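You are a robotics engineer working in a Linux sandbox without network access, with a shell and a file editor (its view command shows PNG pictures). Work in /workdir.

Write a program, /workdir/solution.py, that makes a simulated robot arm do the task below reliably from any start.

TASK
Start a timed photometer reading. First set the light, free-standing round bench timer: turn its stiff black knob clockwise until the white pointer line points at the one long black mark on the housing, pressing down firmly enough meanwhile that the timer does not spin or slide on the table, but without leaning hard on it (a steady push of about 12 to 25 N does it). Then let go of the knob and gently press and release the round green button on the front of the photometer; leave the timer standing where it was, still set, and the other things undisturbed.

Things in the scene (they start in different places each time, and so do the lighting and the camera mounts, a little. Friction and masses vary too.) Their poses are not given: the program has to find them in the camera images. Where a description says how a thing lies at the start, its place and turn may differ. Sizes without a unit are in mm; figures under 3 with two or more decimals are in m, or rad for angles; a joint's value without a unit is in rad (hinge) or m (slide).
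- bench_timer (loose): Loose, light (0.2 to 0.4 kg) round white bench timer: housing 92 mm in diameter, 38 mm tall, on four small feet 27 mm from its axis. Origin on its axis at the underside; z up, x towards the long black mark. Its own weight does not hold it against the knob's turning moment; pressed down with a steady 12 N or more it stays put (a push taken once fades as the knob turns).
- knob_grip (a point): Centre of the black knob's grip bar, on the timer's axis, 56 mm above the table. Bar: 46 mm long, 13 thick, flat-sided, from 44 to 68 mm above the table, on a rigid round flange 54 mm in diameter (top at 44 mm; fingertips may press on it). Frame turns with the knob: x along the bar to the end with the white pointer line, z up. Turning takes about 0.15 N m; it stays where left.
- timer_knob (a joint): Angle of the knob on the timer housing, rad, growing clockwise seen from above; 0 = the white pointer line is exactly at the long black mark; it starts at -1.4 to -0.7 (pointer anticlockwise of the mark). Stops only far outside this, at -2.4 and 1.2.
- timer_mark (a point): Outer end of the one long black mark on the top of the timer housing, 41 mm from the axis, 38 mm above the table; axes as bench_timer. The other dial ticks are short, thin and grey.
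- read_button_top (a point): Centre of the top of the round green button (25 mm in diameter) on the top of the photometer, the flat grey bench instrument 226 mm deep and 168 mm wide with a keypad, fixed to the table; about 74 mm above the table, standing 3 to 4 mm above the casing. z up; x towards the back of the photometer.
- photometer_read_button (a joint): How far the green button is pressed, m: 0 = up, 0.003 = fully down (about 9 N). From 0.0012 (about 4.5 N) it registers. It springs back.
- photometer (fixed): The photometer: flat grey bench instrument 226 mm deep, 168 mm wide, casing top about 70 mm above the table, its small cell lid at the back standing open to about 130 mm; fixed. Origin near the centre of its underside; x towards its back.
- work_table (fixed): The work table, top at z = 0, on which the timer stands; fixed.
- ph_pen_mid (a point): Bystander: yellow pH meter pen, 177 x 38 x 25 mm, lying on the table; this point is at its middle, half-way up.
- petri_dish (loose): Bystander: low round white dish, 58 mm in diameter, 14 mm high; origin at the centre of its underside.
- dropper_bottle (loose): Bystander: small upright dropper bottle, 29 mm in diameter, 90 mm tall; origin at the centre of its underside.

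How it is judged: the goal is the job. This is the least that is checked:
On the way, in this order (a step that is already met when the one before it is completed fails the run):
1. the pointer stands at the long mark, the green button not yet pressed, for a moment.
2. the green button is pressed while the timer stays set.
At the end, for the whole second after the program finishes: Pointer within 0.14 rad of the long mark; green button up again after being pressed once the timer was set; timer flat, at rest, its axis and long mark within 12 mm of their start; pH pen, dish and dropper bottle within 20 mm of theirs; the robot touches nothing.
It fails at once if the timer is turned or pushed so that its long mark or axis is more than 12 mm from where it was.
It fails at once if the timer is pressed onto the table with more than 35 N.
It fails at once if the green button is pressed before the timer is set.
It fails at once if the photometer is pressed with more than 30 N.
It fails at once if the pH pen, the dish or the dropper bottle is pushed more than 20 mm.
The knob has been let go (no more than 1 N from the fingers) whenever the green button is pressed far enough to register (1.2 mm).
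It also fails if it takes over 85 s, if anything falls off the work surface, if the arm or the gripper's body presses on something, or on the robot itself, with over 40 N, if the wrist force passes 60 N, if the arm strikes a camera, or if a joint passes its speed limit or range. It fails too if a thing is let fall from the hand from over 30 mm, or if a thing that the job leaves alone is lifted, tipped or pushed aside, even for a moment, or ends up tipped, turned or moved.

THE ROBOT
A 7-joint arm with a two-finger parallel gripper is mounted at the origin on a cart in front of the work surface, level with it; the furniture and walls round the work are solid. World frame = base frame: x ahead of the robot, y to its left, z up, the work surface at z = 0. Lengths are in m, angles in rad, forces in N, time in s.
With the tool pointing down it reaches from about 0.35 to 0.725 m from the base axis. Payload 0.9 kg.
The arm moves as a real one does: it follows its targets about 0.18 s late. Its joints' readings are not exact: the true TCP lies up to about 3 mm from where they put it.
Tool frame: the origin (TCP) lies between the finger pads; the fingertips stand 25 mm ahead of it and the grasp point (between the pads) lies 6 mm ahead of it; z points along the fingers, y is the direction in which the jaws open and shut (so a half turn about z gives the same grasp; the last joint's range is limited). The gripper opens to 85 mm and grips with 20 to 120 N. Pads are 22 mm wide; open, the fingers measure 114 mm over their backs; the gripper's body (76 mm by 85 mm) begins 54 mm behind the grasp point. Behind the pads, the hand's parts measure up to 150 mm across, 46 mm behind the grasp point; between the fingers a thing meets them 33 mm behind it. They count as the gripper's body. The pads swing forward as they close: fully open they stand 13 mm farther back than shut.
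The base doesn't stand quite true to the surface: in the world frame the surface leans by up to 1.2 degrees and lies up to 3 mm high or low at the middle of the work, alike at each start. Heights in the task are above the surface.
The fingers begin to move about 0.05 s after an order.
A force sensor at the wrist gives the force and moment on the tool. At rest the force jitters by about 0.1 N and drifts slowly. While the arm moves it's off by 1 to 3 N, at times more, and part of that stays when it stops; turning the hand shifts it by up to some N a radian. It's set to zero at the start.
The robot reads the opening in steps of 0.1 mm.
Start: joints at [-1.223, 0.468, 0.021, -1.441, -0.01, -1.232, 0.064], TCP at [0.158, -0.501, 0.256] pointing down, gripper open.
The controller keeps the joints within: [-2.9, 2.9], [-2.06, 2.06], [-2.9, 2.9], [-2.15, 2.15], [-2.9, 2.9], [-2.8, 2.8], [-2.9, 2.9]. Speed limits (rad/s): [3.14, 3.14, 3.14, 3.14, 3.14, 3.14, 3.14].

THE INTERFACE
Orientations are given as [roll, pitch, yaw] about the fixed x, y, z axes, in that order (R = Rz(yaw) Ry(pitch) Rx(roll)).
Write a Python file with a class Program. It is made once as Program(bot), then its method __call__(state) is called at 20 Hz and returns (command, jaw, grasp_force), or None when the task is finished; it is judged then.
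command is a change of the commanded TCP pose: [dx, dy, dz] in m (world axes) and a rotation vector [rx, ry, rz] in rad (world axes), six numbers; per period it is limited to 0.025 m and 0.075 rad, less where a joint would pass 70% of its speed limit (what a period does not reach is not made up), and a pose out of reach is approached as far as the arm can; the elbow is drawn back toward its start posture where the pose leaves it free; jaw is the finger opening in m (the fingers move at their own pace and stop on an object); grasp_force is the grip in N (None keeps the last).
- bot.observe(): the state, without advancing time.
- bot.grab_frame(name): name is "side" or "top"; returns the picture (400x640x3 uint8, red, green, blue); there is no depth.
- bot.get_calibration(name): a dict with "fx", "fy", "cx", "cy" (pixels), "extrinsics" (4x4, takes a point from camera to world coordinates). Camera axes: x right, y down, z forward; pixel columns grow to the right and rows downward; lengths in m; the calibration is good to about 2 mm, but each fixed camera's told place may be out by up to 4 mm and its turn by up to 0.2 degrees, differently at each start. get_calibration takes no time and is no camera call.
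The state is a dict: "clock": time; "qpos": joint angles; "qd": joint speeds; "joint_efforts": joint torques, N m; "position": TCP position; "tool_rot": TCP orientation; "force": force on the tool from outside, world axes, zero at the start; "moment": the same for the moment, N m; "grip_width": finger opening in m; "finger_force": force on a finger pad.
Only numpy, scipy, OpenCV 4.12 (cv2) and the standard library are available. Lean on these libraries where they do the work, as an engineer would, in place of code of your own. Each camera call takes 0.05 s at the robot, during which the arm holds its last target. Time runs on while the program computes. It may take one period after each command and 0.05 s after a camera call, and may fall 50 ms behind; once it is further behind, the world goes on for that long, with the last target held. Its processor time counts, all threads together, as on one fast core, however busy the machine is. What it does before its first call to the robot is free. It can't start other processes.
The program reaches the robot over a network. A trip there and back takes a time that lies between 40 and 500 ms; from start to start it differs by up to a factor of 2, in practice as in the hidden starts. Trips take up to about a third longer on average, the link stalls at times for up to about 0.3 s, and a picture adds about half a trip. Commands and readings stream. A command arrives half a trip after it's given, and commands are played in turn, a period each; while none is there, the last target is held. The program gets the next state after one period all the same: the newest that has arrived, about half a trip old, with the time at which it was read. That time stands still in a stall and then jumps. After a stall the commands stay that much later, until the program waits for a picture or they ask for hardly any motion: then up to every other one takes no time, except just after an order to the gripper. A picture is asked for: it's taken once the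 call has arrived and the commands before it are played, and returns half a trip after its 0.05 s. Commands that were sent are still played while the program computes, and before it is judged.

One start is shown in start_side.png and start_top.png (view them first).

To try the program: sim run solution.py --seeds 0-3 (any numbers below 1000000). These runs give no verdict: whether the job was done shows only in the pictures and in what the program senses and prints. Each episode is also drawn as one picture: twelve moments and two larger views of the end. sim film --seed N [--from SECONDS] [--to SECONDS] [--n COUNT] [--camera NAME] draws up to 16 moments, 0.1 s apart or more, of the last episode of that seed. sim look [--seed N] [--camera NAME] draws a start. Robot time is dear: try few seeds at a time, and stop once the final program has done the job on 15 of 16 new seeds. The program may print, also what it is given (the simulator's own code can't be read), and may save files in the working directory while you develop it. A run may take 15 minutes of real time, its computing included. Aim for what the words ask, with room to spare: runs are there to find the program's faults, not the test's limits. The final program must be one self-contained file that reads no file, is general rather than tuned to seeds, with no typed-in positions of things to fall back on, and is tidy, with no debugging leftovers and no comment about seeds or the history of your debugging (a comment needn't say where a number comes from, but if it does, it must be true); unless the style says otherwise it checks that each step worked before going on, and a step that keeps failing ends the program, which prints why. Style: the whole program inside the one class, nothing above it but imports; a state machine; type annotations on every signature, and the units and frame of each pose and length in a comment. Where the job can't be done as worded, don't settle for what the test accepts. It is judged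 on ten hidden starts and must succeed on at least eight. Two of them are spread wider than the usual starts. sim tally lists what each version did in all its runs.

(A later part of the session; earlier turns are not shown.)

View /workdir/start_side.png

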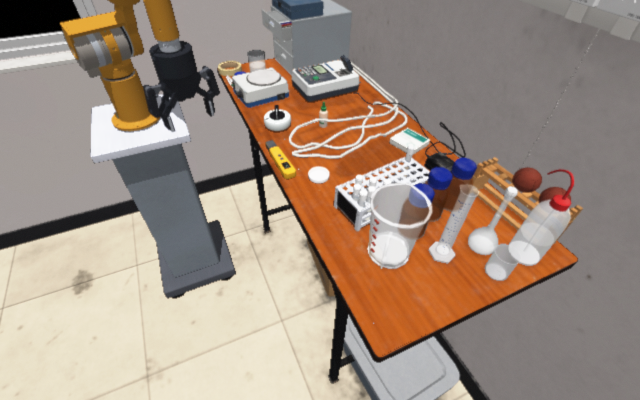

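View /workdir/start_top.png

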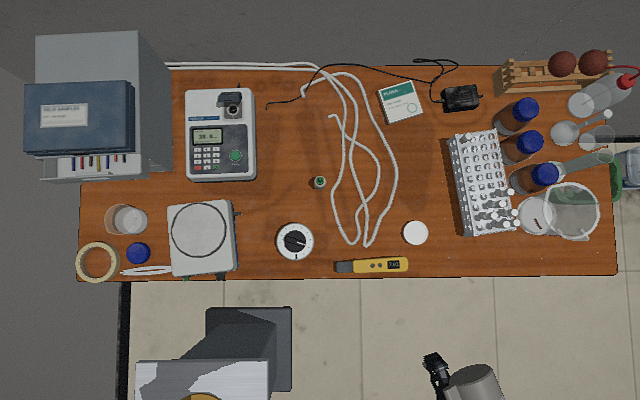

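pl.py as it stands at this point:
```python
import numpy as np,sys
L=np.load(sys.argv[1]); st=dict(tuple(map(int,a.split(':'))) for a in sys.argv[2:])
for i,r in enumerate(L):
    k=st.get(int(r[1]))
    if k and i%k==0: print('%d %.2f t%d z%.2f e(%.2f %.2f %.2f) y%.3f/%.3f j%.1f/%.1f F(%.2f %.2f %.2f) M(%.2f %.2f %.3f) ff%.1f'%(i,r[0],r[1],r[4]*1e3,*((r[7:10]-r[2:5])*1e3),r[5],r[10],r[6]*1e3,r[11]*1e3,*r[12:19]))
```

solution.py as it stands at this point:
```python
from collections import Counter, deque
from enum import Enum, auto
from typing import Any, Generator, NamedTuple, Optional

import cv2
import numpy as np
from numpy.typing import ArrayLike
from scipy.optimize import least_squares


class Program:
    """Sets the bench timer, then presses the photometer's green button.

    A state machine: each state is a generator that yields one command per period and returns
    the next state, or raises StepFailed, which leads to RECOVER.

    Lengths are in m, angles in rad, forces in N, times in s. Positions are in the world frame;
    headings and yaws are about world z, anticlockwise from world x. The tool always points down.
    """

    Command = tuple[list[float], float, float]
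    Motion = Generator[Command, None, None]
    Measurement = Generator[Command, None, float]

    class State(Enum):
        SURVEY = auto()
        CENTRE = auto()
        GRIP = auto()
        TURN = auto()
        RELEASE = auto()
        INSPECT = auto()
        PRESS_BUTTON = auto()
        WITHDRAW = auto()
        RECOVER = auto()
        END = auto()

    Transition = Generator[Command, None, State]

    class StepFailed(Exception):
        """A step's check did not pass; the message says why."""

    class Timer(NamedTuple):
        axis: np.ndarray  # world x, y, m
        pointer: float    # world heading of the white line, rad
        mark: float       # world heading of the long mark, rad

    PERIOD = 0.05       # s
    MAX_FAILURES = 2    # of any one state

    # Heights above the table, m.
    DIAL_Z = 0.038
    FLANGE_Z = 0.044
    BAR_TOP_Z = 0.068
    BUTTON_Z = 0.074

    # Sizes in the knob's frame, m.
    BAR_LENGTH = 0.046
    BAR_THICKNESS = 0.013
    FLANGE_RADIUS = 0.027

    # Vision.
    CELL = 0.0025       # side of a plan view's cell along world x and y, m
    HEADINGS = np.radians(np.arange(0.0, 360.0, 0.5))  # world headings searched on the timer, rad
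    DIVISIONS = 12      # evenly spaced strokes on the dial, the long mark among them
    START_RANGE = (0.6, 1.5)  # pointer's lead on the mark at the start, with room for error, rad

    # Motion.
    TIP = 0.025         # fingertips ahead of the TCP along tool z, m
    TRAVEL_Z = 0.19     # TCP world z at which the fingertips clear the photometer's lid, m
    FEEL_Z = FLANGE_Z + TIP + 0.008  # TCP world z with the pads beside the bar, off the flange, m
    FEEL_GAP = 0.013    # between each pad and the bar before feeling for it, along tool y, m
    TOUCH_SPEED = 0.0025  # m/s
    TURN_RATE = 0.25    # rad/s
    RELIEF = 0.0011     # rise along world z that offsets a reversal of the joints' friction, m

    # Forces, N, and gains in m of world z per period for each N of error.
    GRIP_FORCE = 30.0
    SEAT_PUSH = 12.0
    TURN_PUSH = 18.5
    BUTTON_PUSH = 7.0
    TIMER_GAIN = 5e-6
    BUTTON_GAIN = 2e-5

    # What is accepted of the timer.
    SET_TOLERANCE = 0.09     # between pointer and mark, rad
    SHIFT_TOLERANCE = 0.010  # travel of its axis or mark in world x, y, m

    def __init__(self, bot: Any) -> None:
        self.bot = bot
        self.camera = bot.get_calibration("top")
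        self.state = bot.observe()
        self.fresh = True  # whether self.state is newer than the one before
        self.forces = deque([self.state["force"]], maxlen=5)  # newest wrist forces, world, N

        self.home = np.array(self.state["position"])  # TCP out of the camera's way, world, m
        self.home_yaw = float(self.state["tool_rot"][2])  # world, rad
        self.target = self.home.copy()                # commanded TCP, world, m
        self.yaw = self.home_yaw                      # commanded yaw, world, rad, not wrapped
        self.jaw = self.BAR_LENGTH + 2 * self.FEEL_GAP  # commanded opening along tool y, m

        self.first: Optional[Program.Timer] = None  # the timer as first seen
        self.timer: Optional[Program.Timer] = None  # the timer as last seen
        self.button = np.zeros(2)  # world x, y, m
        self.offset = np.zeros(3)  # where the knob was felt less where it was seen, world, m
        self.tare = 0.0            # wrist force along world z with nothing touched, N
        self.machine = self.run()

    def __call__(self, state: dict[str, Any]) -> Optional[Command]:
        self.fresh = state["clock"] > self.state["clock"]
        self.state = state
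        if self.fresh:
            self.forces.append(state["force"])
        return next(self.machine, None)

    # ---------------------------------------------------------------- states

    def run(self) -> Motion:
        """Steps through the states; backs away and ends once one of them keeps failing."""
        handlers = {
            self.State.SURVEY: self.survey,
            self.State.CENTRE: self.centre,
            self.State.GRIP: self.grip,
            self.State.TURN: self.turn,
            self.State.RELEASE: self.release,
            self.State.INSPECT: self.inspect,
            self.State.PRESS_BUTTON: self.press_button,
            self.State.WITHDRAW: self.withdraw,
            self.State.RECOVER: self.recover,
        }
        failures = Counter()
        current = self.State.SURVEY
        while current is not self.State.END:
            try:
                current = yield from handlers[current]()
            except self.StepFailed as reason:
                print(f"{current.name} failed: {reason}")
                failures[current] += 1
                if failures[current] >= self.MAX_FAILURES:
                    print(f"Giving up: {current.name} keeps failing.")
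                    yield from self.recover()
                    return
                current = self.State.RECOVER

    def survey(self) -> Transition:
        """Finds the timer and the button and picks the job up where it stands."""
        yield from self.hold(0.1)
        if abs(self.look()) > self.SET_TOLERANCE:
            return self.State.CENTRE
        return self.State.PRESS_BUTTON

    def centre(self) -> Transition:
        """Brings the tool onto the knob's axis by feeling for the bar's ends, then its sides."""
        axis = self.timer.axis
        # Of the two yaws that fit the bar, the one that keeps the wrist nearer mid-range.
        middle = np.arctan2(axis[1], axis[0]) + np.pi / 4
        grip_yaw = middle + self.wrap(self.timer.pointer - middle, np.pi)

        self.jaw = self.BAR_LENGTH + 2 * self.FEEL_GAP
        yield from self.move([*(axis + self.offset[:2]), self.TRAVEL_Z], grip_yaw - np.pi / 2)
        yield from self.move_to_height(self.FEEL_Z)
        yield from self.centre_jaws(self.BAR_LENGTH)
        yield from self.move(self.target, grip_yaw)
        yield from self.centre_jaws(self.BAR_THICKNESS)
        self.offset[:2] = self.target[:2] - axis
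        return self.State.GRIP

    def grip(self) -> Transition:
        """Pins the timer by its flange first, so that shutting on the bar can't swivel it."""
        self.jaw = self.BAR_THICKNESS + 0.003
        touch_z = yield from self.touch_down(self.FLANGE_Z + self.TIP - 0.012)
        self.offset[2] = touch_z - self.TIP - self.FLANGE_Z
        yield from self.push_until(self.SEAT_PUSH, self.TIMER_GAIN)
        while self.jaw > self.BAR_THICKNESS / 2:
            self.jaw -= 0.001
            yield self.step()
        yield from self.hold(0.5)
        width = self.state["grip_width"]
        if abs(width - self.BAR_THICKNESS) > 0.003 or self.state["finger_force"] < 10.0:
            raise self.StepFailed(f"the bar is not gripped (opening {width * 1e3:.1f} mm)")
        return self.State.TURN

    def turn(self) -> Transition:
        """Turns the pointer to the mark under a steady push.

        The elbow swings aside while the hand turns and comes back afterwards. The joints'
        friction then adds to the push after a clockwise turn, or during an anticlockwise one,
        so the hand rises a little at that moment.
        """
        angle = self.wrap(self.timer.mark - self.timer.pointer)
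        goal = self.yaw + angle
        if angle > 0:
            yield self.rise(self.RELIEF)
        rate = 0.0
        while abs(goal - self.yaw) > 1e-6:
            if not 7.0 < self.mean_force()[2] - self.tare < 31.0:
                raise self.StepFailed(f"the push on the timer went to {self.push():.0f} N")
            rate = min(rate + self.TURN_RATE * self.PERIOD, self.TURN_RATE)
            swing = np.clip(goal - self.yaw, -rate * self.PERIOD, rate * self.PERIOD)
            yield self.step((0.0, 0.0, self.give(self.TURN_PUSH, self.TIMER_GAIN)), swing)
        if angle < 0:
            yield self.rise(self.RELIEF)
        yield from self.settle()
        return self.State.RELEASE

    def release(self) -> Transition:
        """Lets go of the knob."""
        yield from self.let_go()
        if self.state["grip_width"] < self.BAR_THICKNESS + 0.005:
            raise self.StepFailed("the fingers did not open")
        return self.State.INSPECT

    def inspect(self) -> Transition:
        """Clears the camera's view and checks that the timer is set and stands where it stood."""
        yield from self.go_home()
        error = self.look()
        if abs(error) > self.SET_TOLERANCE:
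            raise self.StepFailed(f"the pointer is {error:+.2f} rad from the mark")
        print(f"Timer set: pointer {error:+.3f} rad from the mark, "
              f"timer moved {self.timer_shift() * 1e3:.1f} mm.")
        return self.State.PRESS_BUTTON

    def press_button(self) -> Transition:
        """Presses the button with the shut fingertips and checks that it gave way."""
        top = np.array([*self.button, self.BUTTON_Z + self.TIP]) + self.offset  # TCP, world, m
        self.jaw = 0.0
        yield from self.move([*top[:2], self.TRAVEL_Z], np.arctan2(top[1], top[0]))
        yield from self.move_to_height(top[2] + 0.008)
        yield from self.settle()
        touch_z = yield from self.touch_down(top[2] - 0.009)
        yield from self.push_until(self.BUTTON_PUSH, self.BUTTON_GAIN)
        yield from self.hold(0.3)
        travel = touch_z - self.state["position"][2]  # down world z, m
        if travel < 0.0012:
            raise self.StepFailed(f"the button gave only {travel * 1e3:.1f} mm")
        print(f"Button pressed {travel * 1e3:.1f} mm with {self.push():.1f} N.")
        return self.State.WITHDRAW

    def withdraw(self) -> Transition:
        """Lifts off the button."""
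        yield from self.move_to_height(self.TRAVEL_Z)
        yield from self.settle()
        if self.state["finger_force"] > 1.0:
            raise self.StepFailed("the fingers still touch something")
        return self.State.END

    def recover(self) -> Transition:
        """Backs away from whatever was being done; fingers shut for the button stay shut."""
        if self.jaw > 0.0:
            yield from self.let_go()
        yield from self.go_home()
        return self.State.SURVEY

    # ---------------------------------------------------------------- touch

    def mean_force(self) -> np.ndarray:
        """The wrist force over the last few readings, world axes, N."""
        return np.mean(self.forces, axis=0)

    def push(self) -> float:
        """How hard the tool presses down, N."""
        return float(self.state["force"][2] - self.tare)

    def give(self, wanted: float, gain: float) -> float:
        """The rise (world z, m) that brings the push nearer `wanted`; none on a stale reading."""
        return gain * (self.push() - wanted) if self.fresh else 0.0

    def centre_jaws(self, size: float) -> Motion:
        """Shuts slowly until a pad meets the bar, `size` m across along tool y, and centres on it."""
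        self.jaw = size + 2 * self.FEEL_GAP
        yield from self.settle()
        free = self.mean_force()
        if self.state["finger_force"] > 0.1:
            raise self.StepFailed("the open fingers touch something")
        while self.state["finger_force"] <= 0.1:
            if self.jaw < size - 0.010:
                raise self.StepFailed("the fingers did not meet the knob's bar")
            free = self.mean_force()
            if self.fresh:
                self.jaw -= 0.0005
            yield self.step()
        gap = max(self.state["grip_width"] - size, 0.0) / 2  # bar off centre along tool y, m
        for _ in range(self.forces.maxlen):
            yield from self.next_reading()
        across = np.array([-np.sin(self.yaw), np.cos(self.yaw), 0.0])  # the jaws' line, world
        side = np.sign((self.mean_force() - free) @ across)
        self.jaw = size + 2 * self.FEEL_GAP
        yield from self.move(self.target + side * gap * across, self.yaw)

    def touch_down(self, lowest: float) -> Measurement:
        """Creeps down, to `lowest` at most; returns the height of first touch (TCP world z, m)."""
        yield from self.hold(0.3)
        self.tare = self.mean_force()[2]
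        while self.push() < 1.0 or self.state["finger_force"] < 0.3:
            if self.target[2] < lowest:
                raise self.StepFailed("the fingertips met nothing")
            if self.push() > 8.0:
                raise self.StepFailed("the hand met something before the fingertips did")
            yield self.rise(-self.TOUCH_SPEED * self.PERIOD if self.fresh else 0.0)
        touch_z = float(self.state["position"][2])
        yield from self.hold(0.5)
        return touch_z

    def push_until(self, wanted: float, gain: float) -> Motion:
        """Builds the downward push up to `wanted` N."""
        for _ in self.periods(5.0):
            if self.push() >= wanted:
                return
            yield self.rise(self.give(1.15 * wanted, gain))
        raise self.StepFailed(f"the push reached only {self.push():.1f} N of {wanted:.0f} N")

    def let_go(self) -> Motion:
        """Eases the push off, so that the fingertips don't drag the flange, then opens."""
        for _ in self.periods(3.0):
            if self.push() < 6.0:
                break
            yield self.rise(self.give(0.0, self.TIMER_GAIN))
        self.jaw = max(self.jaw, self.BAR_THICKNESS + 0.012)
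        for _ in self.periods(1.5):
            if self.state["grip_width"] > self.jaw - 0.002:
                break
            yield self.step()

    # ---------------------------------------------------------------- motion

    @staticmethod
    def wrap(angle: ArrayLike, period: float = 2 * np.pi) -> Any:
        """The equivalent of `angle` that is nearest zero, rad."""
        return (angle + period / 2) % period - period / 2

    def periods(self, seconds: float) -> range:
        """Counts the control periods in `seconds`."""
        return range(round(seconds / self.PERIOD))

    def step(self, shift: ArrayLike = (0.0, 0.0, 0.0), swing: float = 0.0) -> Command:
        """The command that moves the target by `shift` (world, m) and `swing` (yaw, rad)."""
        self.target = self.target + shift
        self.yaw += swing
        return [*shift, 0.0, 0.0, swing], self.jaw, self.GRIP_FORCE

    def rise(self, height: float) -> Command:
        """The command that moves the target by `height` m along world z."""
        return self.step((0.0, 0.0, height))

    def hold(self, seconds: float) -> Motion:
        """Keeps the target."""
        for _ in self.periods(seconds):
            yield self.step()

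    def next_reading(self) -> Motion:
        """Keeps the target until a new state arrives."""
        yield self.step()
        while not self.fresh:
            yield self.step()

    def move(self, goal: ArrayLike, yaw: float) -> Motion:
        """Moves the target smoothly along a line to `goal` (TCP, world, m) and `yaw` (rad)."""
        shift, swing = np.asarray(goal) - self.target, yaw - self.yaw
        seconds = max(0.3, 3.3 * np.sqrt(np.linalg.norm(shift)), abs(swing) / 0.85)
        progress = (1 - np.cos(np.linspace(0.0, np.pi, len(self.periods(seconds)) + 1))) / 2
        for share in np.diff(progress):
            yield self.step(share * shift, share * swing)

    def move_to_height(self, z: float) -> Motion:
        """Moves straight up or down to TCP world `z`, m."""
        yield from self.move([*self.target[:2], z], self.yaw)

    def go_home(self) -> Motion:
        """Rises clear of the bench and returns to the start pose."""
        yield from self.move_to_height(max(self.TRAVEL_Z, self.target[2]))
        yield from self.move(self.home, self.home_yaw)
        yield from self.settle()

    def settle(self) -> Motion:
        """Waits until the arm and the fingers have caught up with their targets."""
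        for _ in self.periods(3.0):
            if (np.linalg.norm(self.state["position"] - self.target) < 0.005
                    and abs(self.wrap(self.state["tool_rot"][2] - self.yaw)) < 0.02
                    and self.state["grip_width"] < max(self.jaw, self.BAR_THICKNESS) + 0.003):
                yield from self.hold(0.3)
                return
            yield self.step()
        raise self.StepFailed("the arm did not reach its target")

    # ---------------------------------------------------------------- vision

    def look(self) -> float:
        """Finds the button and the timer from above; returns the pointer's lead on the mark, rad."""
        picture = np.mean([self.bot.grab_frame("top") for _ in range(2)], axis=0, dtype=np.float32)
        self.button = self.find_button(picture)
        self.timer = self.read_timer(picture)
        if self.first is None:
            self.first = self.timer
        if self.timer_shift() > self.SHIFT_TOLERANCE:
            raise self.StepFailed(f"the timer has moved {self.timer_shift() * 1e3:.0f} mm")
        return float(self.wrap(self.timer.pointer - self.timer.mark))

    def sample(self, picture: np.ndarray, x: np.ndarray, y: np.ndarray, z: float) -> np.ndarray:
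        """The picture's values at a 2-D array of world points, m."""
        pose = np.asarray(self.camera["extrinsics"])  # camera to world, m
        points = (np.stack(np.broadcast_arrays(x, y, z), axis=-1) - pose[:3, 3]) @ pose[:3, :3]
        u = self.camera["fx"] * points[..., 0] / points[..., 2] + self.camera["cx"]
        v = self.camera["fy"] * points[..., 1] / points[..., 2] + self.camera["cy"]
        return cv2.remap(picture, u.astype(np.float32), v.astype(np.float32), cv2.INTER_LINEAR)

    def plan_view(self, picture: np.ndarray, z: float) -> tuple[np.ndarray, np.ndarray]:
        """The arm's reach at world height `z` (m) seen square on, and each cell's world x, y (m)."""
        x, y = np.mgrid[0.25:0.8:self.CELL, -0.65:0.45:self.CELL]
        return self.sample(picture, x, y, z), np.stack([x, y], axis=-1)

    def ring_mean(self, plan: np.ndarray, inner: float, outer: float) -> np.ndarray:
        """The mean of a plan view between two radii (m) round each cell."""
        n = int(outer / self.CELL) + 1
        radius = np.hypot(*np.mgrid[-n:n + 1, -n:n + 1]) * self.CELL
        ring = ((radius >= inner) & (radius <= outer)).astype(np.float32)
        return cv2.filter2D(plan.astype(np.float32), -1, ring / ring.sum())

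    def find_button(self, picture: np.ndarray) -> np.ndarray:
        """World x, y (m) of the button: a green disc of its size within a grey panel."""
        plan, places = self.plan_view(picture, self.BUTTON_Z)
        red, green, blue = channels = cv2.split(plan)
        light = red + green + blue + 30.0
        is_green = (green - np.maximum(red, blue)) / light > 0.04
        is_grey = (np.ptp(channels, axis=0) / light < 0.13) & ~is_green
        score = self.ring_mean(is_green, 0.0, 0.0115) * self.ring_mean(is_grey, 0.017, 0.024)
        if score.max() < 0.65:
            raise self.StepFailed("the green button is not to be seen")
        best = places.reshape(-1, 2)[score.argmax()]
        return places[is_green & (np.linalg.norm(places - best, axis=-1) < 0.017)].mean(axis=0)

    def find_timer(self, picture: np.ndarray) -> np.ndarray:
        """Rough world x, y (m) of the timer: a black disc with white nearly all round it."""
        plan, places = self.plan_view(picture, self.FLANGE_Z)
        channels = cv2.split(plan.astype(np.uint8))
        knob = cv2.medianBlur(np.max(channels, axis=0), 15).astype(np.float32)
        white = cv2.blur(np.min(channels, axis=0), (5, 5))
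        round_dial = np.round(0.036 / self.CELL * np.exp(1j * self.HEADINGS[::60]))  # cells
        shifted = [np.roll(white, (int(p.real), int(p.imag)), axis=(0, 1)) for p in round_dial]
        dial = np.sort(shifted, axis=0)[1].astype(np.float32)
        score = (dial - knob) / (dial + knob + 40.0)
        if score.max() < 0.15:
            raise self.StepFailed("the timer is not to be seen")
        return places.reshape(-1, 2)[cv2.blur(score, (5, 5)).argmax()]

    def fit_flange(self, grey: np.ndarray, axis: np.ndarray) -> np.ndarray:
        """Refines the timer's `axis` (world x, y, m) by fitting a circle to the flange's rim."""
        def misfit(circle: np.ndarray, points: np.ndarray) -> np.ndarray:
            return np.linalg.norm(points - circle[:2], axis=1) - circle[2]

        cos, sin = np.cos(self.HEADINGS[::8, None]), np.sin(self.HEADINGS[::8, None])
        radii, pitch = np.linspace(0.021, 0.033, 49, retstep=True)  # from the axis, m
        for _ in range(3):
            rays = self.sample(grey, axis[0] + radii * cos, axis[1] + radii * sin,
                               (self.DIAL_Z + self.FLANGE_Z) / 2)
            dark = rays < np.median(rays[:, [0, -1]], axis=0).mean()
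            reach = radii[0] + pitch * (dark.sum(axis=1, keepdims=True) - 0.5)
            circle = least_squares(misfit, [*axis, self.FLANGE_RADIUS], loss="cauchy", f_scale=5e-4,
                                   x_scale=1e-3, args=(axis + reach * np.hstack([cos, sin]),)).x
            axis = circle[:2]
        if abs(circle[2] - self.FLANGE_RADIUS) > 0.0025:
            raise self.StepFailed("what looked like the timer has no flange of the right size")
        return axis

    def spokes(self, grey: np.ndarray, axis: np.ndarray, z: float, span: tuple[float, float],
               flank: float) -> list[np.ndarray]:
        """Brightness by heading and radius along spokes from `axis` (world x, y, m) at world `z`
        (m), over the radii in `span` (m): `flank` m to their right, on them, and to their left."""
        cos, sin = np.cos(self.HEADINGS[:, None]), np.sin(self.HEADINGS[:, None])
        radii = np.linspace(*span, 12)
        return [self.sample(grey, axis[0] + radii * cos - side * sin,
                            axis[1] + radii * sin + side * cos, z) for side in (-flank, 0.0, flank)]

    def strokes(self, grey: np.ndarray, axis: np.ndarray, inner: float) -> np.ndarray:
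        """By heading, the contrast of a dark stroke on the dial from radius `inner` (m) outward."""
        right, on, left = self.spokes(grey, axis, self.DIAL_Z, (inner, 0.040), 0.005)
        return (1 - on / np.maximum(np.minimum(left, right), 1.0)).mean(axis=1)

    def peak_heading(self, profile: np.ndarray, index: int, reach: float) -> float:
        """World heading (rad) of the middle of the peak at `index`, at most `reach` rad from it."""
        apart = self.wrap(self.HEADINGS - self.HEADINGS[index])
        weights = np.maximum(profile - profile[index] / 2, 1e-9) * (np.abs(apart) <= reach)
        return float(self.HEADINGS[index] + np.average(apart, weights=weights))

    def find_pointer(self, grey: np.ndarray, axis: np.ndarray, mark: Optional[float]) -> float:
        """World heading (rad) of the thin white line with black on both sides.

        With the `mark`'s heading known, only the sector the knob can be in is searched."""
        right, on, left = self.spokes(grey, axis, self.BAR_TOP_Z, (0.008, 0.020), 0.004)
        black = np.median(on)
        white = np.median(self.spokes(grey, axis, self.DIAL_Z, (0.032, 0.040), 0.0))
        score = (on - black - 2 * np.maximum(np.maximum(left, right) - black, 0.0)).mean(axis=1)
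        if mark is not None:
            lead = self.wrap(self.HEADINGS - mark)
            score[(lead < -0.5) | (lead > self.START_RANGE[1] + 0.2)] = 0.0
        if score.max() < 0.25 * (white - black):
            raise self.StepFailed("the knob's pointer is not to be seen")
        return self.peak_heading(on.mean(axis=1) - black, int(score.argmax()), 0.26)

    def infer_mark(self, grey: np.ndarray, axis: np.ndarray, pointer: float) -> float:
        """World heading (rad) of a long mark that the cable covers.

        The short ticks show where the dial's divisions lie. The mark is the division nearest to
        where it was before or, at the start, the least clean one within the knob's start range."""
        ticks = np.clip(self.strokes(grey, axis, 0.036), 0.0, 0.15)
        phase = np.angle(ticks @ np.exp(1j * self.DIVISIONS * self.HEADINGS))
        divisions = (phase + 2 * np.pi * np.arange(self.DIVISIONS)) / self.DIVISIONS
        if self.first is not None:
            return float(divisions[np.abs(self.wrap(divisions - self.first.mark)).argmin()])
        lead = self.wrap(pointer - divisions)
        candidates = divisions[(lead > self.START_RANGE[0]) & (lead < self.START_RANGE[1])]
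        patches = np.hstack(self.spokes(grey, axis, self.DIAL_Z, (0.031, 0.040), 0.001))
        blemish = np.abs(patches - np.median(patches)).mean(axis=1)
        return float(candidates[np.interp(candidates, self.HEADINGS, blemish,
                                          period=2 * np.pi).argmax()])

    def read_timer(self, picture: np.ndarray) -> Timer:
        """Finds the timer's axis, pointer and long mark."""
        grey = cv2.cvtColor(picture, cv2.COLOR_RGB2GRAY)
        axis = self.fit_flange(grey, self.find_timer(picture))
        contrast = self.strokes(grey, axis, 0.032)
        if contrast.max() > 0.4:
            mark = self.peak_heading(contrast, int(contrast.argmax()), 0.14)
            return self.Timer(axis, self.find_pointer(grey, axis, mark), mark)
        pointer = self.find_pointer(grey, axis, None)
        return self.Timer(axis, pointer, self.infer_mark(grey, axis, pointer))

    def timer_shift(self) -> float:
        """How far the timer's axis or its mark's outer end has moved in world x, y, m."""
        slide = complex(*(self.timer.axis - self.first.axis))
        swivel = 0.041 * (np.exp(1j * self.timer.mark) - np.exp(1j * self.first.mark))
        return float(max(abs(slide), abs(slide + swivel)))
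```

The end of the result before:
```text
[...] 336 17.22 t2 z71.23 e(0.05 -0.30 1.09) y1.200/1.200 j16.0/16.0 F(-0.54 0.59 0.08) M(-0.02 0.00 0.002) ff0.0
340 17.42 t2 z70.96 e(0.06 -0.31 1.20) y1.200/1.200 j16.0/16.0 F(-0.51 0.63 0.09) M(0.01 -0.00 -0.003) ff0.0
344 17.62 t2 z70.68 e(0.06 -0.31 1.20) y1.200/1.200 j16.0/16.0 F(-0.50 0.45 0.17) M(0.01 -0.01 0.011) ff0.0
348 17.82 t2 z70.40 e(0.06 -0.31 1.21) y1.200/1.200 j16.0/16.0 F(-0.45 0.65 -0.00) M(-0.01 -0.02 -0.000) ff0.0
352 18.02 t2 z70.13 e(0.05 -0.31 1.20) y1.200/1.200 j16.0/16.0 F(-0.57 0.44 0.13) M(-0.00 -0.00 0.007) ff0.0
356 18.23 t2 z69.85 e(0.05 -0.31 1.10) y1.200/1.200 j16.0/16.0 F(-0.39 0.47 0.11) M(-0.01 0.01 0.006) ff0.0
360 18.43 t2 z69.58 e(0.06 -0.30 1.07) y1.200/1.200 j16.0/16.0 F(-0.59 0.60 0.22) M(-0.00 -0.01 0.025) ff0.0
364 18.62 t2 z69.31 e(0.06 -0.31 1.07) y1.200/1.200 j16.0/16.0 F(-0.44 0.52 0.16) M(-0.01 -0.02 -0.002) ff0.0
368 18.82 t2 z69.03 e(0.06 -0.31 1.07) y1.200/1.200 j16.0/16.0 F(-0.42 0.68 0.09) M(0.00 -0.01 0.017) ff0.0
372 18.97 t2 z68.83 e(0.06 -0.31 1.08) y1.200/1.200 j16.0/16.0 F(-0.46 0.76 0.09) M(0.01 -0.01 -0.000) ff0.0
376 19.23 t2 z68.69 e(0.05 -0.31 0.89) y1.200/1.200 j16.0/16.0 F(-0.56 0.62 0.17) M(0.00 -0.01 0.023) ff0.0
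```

```bash
cd /workdir; python3 - <<'E'
s=open('solution.py').read()
def rep(a,b):
    global s
    assert s.count(a)==1,a
    s=s.replace(a,b)
def block(a,b,new):
    global s
    i=s.index(a);j=s.index(b,i); s=s[:i]+new+s[j:]
rep('TURN_RATE = 0.25    # rad/s','TURN_RATE = 0.3     # rad/s')
rep('RELIEF = 0.0011 ','RELIEF = 0.0013 ')
block('    # Forces, N, and gains','    # What is accepted','''    # Forces, N.
    GRIP_FORCE = 30.0
    SEAT_PUSH = 15.0
    TURN_PUSH = 20.0
    BUTTON_PUSH = 8.0

    # How far the target gives way per period along world x, y, z, m for each N of force error.
    TIMER_GAIN = np.array([1.4e-5, 1.4e-5, 7e-6])
    BUTTON_GAIN = np.array([0.0, 0.0, 2e-5])

''')
rep('''        self.tare = 0.0            # wrist force along world z with nothing touched, N
''','''        self.tare = np.zeros(3)    # wrist force with nothing touched, world, N
        self.tare_slope = np.zeros(3)  # its change with the yaw over the knob, world, N/rad
''')
rep('''        yield from self.move(self.target, grip_yaw)
        yield from self.centre_jaws(self.BAR_THICKNESS)
''','''        crosswise_tare = self.tare
        yield from self.move(self.target, grip_yaw)
        yield from self.centre_jaws(self.BAR_THICKNESS)
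        self.tare_slope = (self.tare - crosswise_tare) / (np.pi / 2)
''')
block('        self.jaw = self.BAR_THICKNESS + 0.003','        width = self','''        self.jaw = self.BAR_THICKNESS + 0.005
        touch_z = yield from self.touch_down(self.FLANGE_Z + self.TIP - 0.012, 2.0)
        self.offset[2] = touch_z - self.TIP - self.FLANGE_Z
        yield from self.push_until(self.SEAT_PUSH, self.TURN_PUSH, self.TIMER_GAIN)
        for _ in self.periods(1.0):
            self.jaw = max(self.jaw - 0.001, self.BAR_THICKNESS / 2)
            yield self.step()
''')
rep('''mm)")
        return self.State.TURN''','''mm)")
        yield from self.push_until(self.TURN_PUSH - 1.0, self.TURN_PUSH + 2.0, self.TIMER_GAIN)
        return self.State.TURN''')
rep('self.mean_force()[2] - self.tare <','self.mean_force()[2] - self.tare[2] <')
rep('''            yield self.step((0.0, 0.0, self.give(self.TURN_PUSH, self.TIMER_GAIN)), swing)
''','''            self.tare = self.tare + self.tare_slope * swing
            yield self.step(self.give(self.TURN_PUSH, self.TIMER_GAIN), swing)
''')
rep('top[2] - 0.009)','top[2] - 0.009, 1.0)')
rep('self.push_until(self.BUTTON_PUSH, self','self.push_until(self.BUTTON_PUSH - 1.0, self.BUTTON_PUSH, self')
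rep('[2] - self.tare)','[2] - self.tare[2])')
block('    def give(','    def centre_jaws','''    def give(self, push: float, gain: np.ndarray) -> np.ndarray:
        """The shift (world, m) toward a straight downward `push` (N); none on a stale reading."""
        return gain * (self.state["force"] - self.tare - (0.0, 0.0, push)) * self.fresh

''')
rep('''        free = self.mean_force()
        if self.state''','''        self.tare = self.mean_force()
        if self.state''')
rep('''            free = self.mean_force()
''','')
rep('self.mean_force() - free','self.mean_force() - self.tare')
block('    def touch_down(','        touch_z = float','''    def touch_down(self, lowest: float, push: float) -> Measurement:
        """Creeps down until the fingertips bear `push` N and returns the height at which they did.

        That height and `lowest`, the end of the search, are the TCP's world z, m."""
        yield from self.hold(0.3)
        self.tare = self.mean_force()
        while self.push() < push or self.state["finger_force"] < 0.3:
            if self.target[2] < lowest:
                raise self.StepFailed("the fingertips met nothing")
            if self.push() > 8.0:
                raise self.StepFailed("the hand met something before the fingertips did")
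            yield self.rise(-self.TOUCH_SPEED * self.PERIOD * self.fresh)
''')
block('    def push_until(','    def let_go','''    def push_until(self, enough: float, aim: float, gain: np.ndarray) -> Motion:
        """Builds the downward push toward `aim` N until it reaches `enough` N."""
        for _ in self.periods(6.0):
            if self.push() >= enough:
                return
            yield self.step(self.give(aim, gain))
        raise self.StepFailed(f"the push reached only {self.push():.1f} N of {enough:.0f} N")

''')
rep('yield self.rise(self.give(0.0, self.TIMER_GAIN))','yield self.step(self.give(0.0, self.TIMER_GAIN))')
rep('''        yield from self.move(self.target + side * gap * across, self.yaw)
''','''        yield from self.move(self.target + side * gap * across, self.yaw)
        for _ in self.periods(1.0):
            if self.state["finger_force"] <= 0.1:
                return
            yield self.step()
        raise self.StepFailed("the fingers did not come off the knob's bar")
''')
open('solution.py','w').write(s)
E
sed -i 's/\[0,0,s.tare\]/s.tare/' tail.txt; cat solution.py tail.txt > dev.py; sim run dev.py --seeds 1-3;  python3 pl.py data/log_42685.npy 2:4 3:5 4:2 5:4| awk '$1>320 && $1<600'
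```

```text
seed 1: ran (47.62 s)
  peaks (forces smoothed over 0.04 s; joint_speed as a share of its limit): {'wrist_N': 24.34, 'joint_speed': 0.36}
  printed:
    TURN failed: the arm did not reach its target
    Button pressed 2.4 mm with 7.1 N.
    data/log_45804.npy axis [ 0.458 -0.219] turn 1.19 off [ 3.6 -4.5 -1.6] slide [-0.4  0.8] swivel -0.012 ptr-yaw 0.011
    Fz feel 3.3 grip 23.7 turning 15.0..21.2 turn/rel max 23.8 button 7.2 q7 1.64
seed 2: ran (48.56 s)
  peaks (forces smoothed over 0.04 s; joint_speed as a share of its limit): {'wrist_N': 22.76, 'joint_speed': 0.33}
  printed:
    TURN failed: the arm did not reach its target
    Button pressed 2.4 mm with 7.2 N.
    data/log_42685.npy axis [ 0.427 -0.188] turn 0.95 off [-2.4  0.1 -2.3] slide [-0.5  0.9] swivel -0.016 ptr-yaw -0.072
    Fz feel 3.7 grip 20.8 turning 17.1..22.8 turn/rel max 22.8 button 7.4 q7 1.60
seed 3: ran (47.45 s)
  peaks (forces smoothed over 0.04 s; joint_speed as a share of its limit): {'wrist_N': 23.82, 'joint_speed': 0.33}
  printed:
    TURN failed: the arm did not reach its target
    Button pressed 2.4 mm with 7.3 N.
    data/log_43225.npy axis [ 0.432 -0.185] turn 1.31 off [ 0.7  2.7 -2.4] slide [0.  0.2] swivel -0.024 ptr-yaw -0.041
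    Fz feel 2.9 grip 22.8 turning 16.6..22.3 turn/rel max 23.3 button 7.3 q7 1.60
seed 1 drawn, picture: /workdir/pics/film_22_1.png
seed 2 drawn, picture: /workdir/pics/film_22_2.png
seed 3 drawn, picture: /workdir/pics/film_22_3.png
3 run
324 16.62 t2 z68.12 e(0.05 -0.31 1.54) y1.200/1.200 j18.0/18.0 F(-0.05 0.32 0.05) M(-0.00 -0.01 -0.003) ff0.0
328 16.79 t2 z67.62 e(0.06 -0.31 1.63) y1.200/1.200 j18.0/18.0 F(-0.00 0.05 0.08) M(0.00 -0.03 0.006) ff0.0
332 17.02 t2 z67.37 e(0.05 -0.31 1.31) y1.200/1.200 j18.0/18.0 F(0.12 0.11 0.09) M(-0.00 -0.02 -0.002) ff0.0
336 17.22 t2 z66.87 e(0.05 -0.30 1.48) y1.200/1.200 j18.0/18.0 F(-0.05 0.18 0.05) M(-0.02 0.00 0.001) ff0.0
340 17.42 t2 z66.37 e(0.07 -0.31 1.68) y1.200/1.200 j18.0/18.0 F(-0.01 0.21 0.07) M(0.01 -0.00 -0.003) ff0.0
344 17.62 t2 z65.87 e(0.06 -0.31 1.68) y1.200/1.200 j18.0/18.0 F(0.00 -0.01 0.14) M(0.01 -0.01 0.010) ff0.0
348 17.82 t2 z65.37 e(0.05 -0.31 1.69) y1.200/1.200 j18.0/18.0 F(0.07 0.24 0.02) M(-0.01 -0.02 -0.001) ff0.0
352 18.02 t2 z65.00 e(0.09 -0.34 1.67) y1.200/1.200 j18.0/18.0 F(-0.42 0.39 2.23) M(0.05 0.05 0.007) ff1.0
356 18.23 t2 z65.00 e(0.20 -0.40 1.50) y1.200/1.200 j18.0/18.0 F(-1.31 1.24 7.35) M(0.17 0.21 0.009) ff3.6
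360 18.43 t2 z65.00 e(0.25 -0.44 1.45) y1.200/1.200 j18.0/18.0 F(-2.01 1.73 9.38) M(0.24 0.28 0.030) ff4.6
364 18.62 t2 z64.78 e(0.34 -0.52 1.66) y1.200/1.200 j18.0/18.0 F(-1.94 1.74 9.68) M(0.24 0.29 0.003) ff4.8
368 18.82 t2 z64.50 e(0.45 -0.62 1.93) y1.200/1.200 j18.0/18.0 F(-1.98 1.82 10.26) M(0.26 0.29 0.023) ff5.1
372 18.97 t2 z64.32 e(0.56 -0.71 2.08) y1.200/1.200 j18.0/18.0 F(-2.33 2.14 11.62) M(0.29 0.35 0.005) ff5.8
376 19.23 t2 z64.23 e(0.65 -0.78 2.14) y1.200/1.200 j18.0/18.0 F(-2.85 2.30 13.63) M(0.33 0.44 0.028) ff6.7
380 19.43 t2 z64.06 e(0.81 -0.90 2.29) y1.200/1.200 j18.0/18.0 F(-2.93 2.29 14.31) M(0.34 0.45 0.008) ff7.1
384 19.62 t2 z63.91 e(0.98 -1.03 2.42) y1.200/1.200 j18.0/18.0 F(-3.25 2.30 14.91) M(0.32 0.51 0.011) ff7.5
388 19.82 t2 z63.91 e(0.99 -1.03 2.42) y1.200/1.200 j14.0/18.0 F(-3.53 2.43 15.59) M(0.35 0.57 0.010) ff7.7
392 20.02 t2 z63.91 e(1.81 -1.33 2.52) y1.200/1.200 j10.0/14.3 F(-4.97 3.11 17.80) M(0.49 0.86 0.056) ff10.6
396 20.22 t2 z63.91 e(1.45 -1.21 2.57) y1.200/1.201 j6.5/12.6 F(-5.88 3.87 19.83) M(0.65 1.02 0.140) ff30.6
400 20.43 t2 z63.91 e(1.43 -1.19 2.59) y1.200/1.201 j6.5/12.6 F(-5.14 3.28 18.22) M(0.51 0.88 0.160) ff30.4
404 20.62 t2 z63.91 e(1.40 -1.18 2.60) y1.200/1.201 j6.5/12.6 F(-4.62 2.81 16.63) M(0.43 0.76 0.159) ff30.3
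408 20.82 t2 z63.80 e(1.62 -1.33 2.70) y1.200/1.201 j6.5/12.6 F(-4.18 2.85 17.82) M(0.42 0.67 0.150) ff30.5
412 21.02 t2 z63.65 e(1.81 -1.45 2.86) y1.200/1.201 j6.5/12.6 F(-3.53 2.30 16.30) M(0.32 0.57 0.155) ff30.2
416 21.23 t2 z63.51 e(1.96 -1.55 2.99) y1.200/1.201 j6.5/12.6 F(-3.41 2.17 16.98) M(0.29 0.48 0.158) ff31.1
420 21.43 t2 z63.35 e(2.15 -1.65 3.16) y1.200/1.201 j6.5/12.6 F(-3.51 1.98 16.10) M(0.27 0.57 0.152) ff31.0
424 21.62 t2 z63.20 e(2.37 -1.77 3.29) y1.200/1.201 j6.5/12.6 F(-3.94 2.27 17.81) M(0.33 0.63 0.155) ff31.3
428 21.82 t2 z63.08 e(2.62 -1.90 3.42) y1.200/1.201 j6.5/12.6 F(-4.37 2.16 17.29) M(0.35 0.76 0.149) ff31.2
432 22.02 t2 z62.94 e(2.89 -2.02 3.57) y1.200/1.201 j6.5/12.6 F(-4.75 2.13 17.20) M(0.37 0.82 0.145) ff31.2
435 22.18 t3 z62.89 e(3.06 -2.11 3.59) y1.199/1.201 j6.5/12.6 F(-4.65 2.41 19.27) M(0.38 0.84 0.157) ff31.6
440 22.43 t3 z62.92 e(3.36 -2.28 3.53) y1.184/1.201 j6.5/12.6 F(-4.77 2.49 21.54) M(0.41 0.82 0.172) ff32.1
445 22.68 t3 z62.91 e(3.60 -2.38 3.58) y1.150/1.192 j6.5/12.6 F(-3.66 1.47 17.37) M(0.24 0.65 0.155) ff31.3
450 22.92 t3 z62.87 e(3.65 -2.42 3.61) y1.098/1.166 j6.5/12.6 F(-1.31 0.62 19.29) M(0.07 0.18 0.148) ff31.6
455 23.18 t3 z62.87 e(3.60 -2.41 3.60) y1.027/1.119 j6.5/12.6 F(-0.21 0.47 20.59) M(0.00 -0.01 0.163) ff31.8
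460 23.43 t3 z62.94 e(3.70 -2.51 3.52) y0.952/1.054 j6.5/12.6 F(-1.56 1.30 22.77) M(0.18 0.25 0.145) ff32.3
465 23.68 t3 z63.02 e(3.79 -2.61 3.46) y0.877/0.980 j6.5/12.6 F(-1.07 1.38 21.89) M(0.15 0.19 0.158) ff32.1
470 23.93 t3 z63.06 e(3.86 -2.67 3.44) y0.802/0.905 j6.5/12.6 F(-1.25 0.28 20.57) M(0.07 0.09 0.137) ff31.8
475 24.18 t3 z63.07 e(3.91 -2.72 3.45) y0.727/0.830 j6.5/12.6 F(-0.32 0.87 20.10) M(-0.01 0.02 0.150) ff31.9
480 24.43 t3 z63.07 e(3.96 -2.77 3.46) y0.652/0.756 j6.5/12.6 F(-0.80 0.40 19.74) M(-0.01 -0.00 0.161) ff31.7
485 24.67 t3 z63.06 e(3.99 -2.79 3.49) y0.577/0.685 j6.5/12.6 F(-0.60 0.07 19.42) M(-0.04 -0.04 0.161) ff31.6
490 24.92 t3 z63.03 e(4.03 -2.84 3.52) y0.502/0.611 j6.5/12.6 F(-0.32 0.74 19.31) M(-0.06 -0.05 0.158) ff31.5
495 25.06 t3 z63.02 e(4.05 -2.89 3.53) y0.427/0.568 j6.5/12.6 F(-0.77 0.58 19.45) M(-0.06 -0.06 0.157) ff31.5
500 25.43 t3 z63.00 e(4.09 -2.94 3.56) y0.352/0.465 j6.5/12.6 F(-0.36 0.56 19.48) M(-0.11 -0.10 0.153) ff31.6
505 25.66 t3 z63.00 e(4.13 -2.99 3.56) y0.277/0.398 j6.5/12.6 F(-0.33 0.39 20.19) M(-0.12 -0.11 0.172) ff31.5
510 25.93 t3 z64.30 e(4.15 -3.01 2.27) y0.245/0.318 j6.5/12.6 F(0.06 0.28 19.42) M(-0.16 -0.11 0.157) ff31.6
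515 26.17 t3 z64.30 e(4.12 -3.00 2.30) y0.245/0.260 j6.5/12.6 F(0.68 -0.50 17.14) M(-0.28 -0.27 0.151) ff31.0
520 26.37 t3 z64.30 e(4.18 -2.98 2.23) y0.245/0.248 j6.5/12.6 F(-0.11 0.08 22.58) M(-0.18 -0.19 0.154) ff32.2
525 26.67 t3 z64.30 e(4.32 -2.99 2.26) y0.245/0.246 j6.5/12.6 F(-2.05 -0.20 20.00) M(-0.22 0.17 0.155) ff31.6
530 26.93 t3 z64.30 e(4.30 -2.97 2.27) y0.245/0.246 j6.5/12.6 F(-1.22 -0.94 18.67) M(-0.38 -0.01 0.136) ff31.3
535 27.17 t3 z64.30 e(4.30 -2.98 2.26) y0.245/0.246 j6.5/12.6 F(-1.14 -1.05 18.60) M(-0.41 0.01 0.148) ff31.2
540 27.43 t3 z64.30 e(4.30 -2.97 2.26) y0.245/0.246 j6.5/12.6 F(-1.19 -0.99 18.56) M(-0.40 -0.01 0.153) ff31.2
545 27.68 t3 z64.30 e(4.30 -2.97 2.25) y0.245/0.246 j6.5/12.6 F(-1.13 -1.09 18.68) M(-0.40 -0.01 0.164) ff31.3
550 27.93 t3 z64.30 e(4.30 -2.97 2.24) y0.245/0.246 j6.5/12.6 F(-1.17 -1.01 18.56) M(-0.41 -0.01 0.152) ff31.3
555 28.17 t3 z64.30 e(4.30 -2.96 2.24) y0.245/0.246 j6.5/12.6 F(-1.16 -0.99 18.62) M(-0.43 0.01 0.145) ff31.3
560 28.36 t3 z64.30 e(4.30 -2.96 2.24) y0.245/0.246 j6.5/12.6 F(-1.27 -1.00 18.63) M(-0.41 0.01 0.155) ff31.3
565 28.68 t3 z64.30 e(4.30 -2.96 2.23) y0.245/0.246 j6.5/12.6 F(-1.21 -1.09 18.79) M(-0.42 -0.01 0.143) ff31.3
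```

```bash
cd /workdir; python3 - <<'E'
s=open('solution.py').read()
a='''            yield self.rise(self.RELIEF)
        yield from self.settle()
        return self.State.RELEASE
'''
if a in s:
  s=s.replace(a,'''            yield self.rise(self.RELIEF)
        for _ in self.periods(2.0):
            if abs(self.wrap(self.state["tool_rot"][2] - goal)) < 0.015:
                return self.State.RELEASE
            yield self.step()
        raise self.StepFailed("the hand did not complete the turn")
''')
open('solution.py','w').write(s)
E
grep -q read_timer tail.txt || cat >> tail.txt <<'E'
    def read_timer(s,p):
        import pickle
        t=super().read_timer(p); T=[r for r in s.log if r[1]==3]
        if T: pickle.dump((p,s.camera,T[-1][10],s.p0),open('data/i_%d.pkl'%(s.first.axis[0]*1e5),'wb'))
        else: s.p0=p
        return t
E
cat solution.py tail.txt > dev.py; sim run dev.py --seeds 2,4,5,17,31,59 | grep -v drawn
cat > ti.py <<'E'
from solution import *
import glob,pickle
P=Program.__new__(Program); P.first=None; I=[]
for f in sorted(glob.glob('data/i_*'))[:6]:
    p,P.camera,y,p0=pickle.load(open(f,'rb')); col=[]
    for im in (p0,p):
        g=im.mean(2); c=P.fit_flange(g,P.find_timer(im)); pt=P.find_pointer(g,c,None)
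        T=P.camera['extrinsics']
        def px(q):
            q=(np.array(q)-T[:3,3])@T[:3,:3];return np.array([P.camera['fx']*q[0]/q[2]+P.camera['cx'],P.camera['fy']*q[1]/q[2]+P.camera['cy']])
        o=px([*c,.04]).astype(int)-21; m=cv2.resize(im[o[1]:o[1]+43,o[0]:o[0]+43,::-1].astype('u1'),None,fx=7,fy=7,interpolation=0)
        d=lambda q,col:cv2.circle(m,tuple(((px(q)-o+.5)*7).astype(int).tolist()),1,col,-1)
        for a in np.arange(0,6.28,.3): d([*(c+.027*np.array([np.cos(a),np.sin(a)])),.044],(0,255,0))
        if im is p:
            a=pt+P.wrap(y-pt,np.pi)
            for r in (0,.007,.014,.021): d([*(c+r*np.array([np.cos(a),np.sin(a)])),.068],(0,0,255))
            print(f,pt-a)
        col.append(m)
    I.append(np.vstack(col))
cv2.imwrite('z.png',np.hstack(I))
E
python3 ti.py
```

View /workdir/z.png

```text
seed 2: ran (46.03 s)
  peaks (forces smoothed over 0.04 s; joint_speed as a share of its limit): {'wrist_N': 22.64, 'joint_speed': 0.33}
  printed:
    Timer set: pointer -0.063 rad from the mark, timer moved 1.9 mm.
    Button pressed 2.4 mm with 7.3 N.
    data/log_42685.npy axis [ 0.427 -0.188] turn 0.95 off [-2.4  0.1 -2.3] slide [-0.7  1.1] swivel -0.017 ptr-yaw -0.101
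    Fz feel 3.7 grip 20.8 turning 18.6..22.8 turn/rel max 22.8 button 7.4 q7 1.60
seed 4: ran (44.66 s)
  peaks (forces smoothed over 0.04 s; joint_speed as a share of its limit): {'wrist_N': 23.91, 'joint_speed': 0.34}
  printed:
    Timer set: pointer -0.017 rad from the mark, timer moved 0.8 mm.
    Button pressed 2.3 mm with 7.2 N.
    data/log_45612.npy axis [ 0.456 -0.25 ] turn 0.97 off [ 4.  -1.2 -1.3] slide [-0.   0.6] swivel -0.007 ptr-yaw -0.045
    Fz feel 4.9 grip 22.8 turning 16.1..20.9 turn/rel max 23.4 button 7.2 q7 2.17
seed 5: ran (47.38 s)
  peaks (forces smoothed over 0.04 s; joint_speed as a share of its limit): {'wrist_N': 24.4, 'joint_speed': 0.34}
  printed:
    Timer set: pointer +0.012 rad from the mark, timer moved 0.9 mm.
    Button pressed 2.4 mm with 7.2 N.
    data/log_54497.npy axis [ 0.545 -0.247] turn 1.40 off [ 2.3  0.4 -0.7] slide [0.9 0. ] swivel -0.008 ptr-yaw -0.015
    Fz feel 3.6 grip 22.8 turning 9.8..20.0 turn/rel max 24.8 button 7.2 q7 1.26
seed 17: ran (44.47 s)
  peaks (forces smoothed over 0.04 s; joint_speed as a share of its limit): {'wrist_N': 24.99, 'joint_speed': 0.48}
  printed:
    Timer set: pointer +0.011 rad from the mark, timer moved 0.5 mm.
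    Button pressed 2.4 mm with 7.1 N.
    data/log_48962.npy axis [ 0.49 -0.31] turn 1.23 off [ 4.6 -1.8 -0.1] slide [-0.1  0.5] swivel -0.012 ptr-yaw -0.017
    Fz feel 2.0 grip 24.3 turning 11.0..19.4 turn/rel max 24.0 button 7.1 q7 2.22
seed 31: ran (46.35 s)
  peaks (forces smoothed over 0.04 s; joint_speed as a share of its limit): {'wrist_N': 26.97, 'joint_speed': 0.35}
  printed:
    Timer set: pointer -0.014 rad from the mark, timer moved 1.0 mm.
    Button pressed 2.4 mm with 7.1 N.
    data/log_56557.npy axis [ 0.566 -0.296] turn 0.98 off [-3.1 -1.4 -0. ] slide [ 0.2 -0.3] swivel 0.014 ptr-yaw -0.017
    Fz feel 3.9 grip 25.2 turning 7.4..18.6 turn/rel max 23.7 button 7.2 q7 1.99
seed 59: ran (46.34 s)
  peaks (forces smoothed over 0.04 s; joint_speed as a share of its limit): {'wrist_N': 24.15, 'joint_speed': 0.35}
  printed:
    Timer set: pointer +0.054 rad from the mark, timer moved 1.2 mm.
    Button pressed 2.4 mm with 7.2 N.
    data/log_57185.npy axis [ 0.572 -0.301] turn 1.31 off [4.  3.9 0.1] slide [ 0.7 -0.2] swivel -0.047 ptr-yaw -0.010
    Fz feel 2.4 grip 22.9 turning 7.7..19.3 turn/rel max 25.0 button 7.3 q7 1.40
6 run
data/i_42685.pkl -0.10142487927670096
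data/i_45612.pkl -0.04480758484865044
data/i_48962.pkl -0.010446527590141308
data/i_54497.pkl -0.014890614747178788
data/i_56557.pkl -0.016632815019374192
data/i_57185.pkl -0.007219034608928254
```

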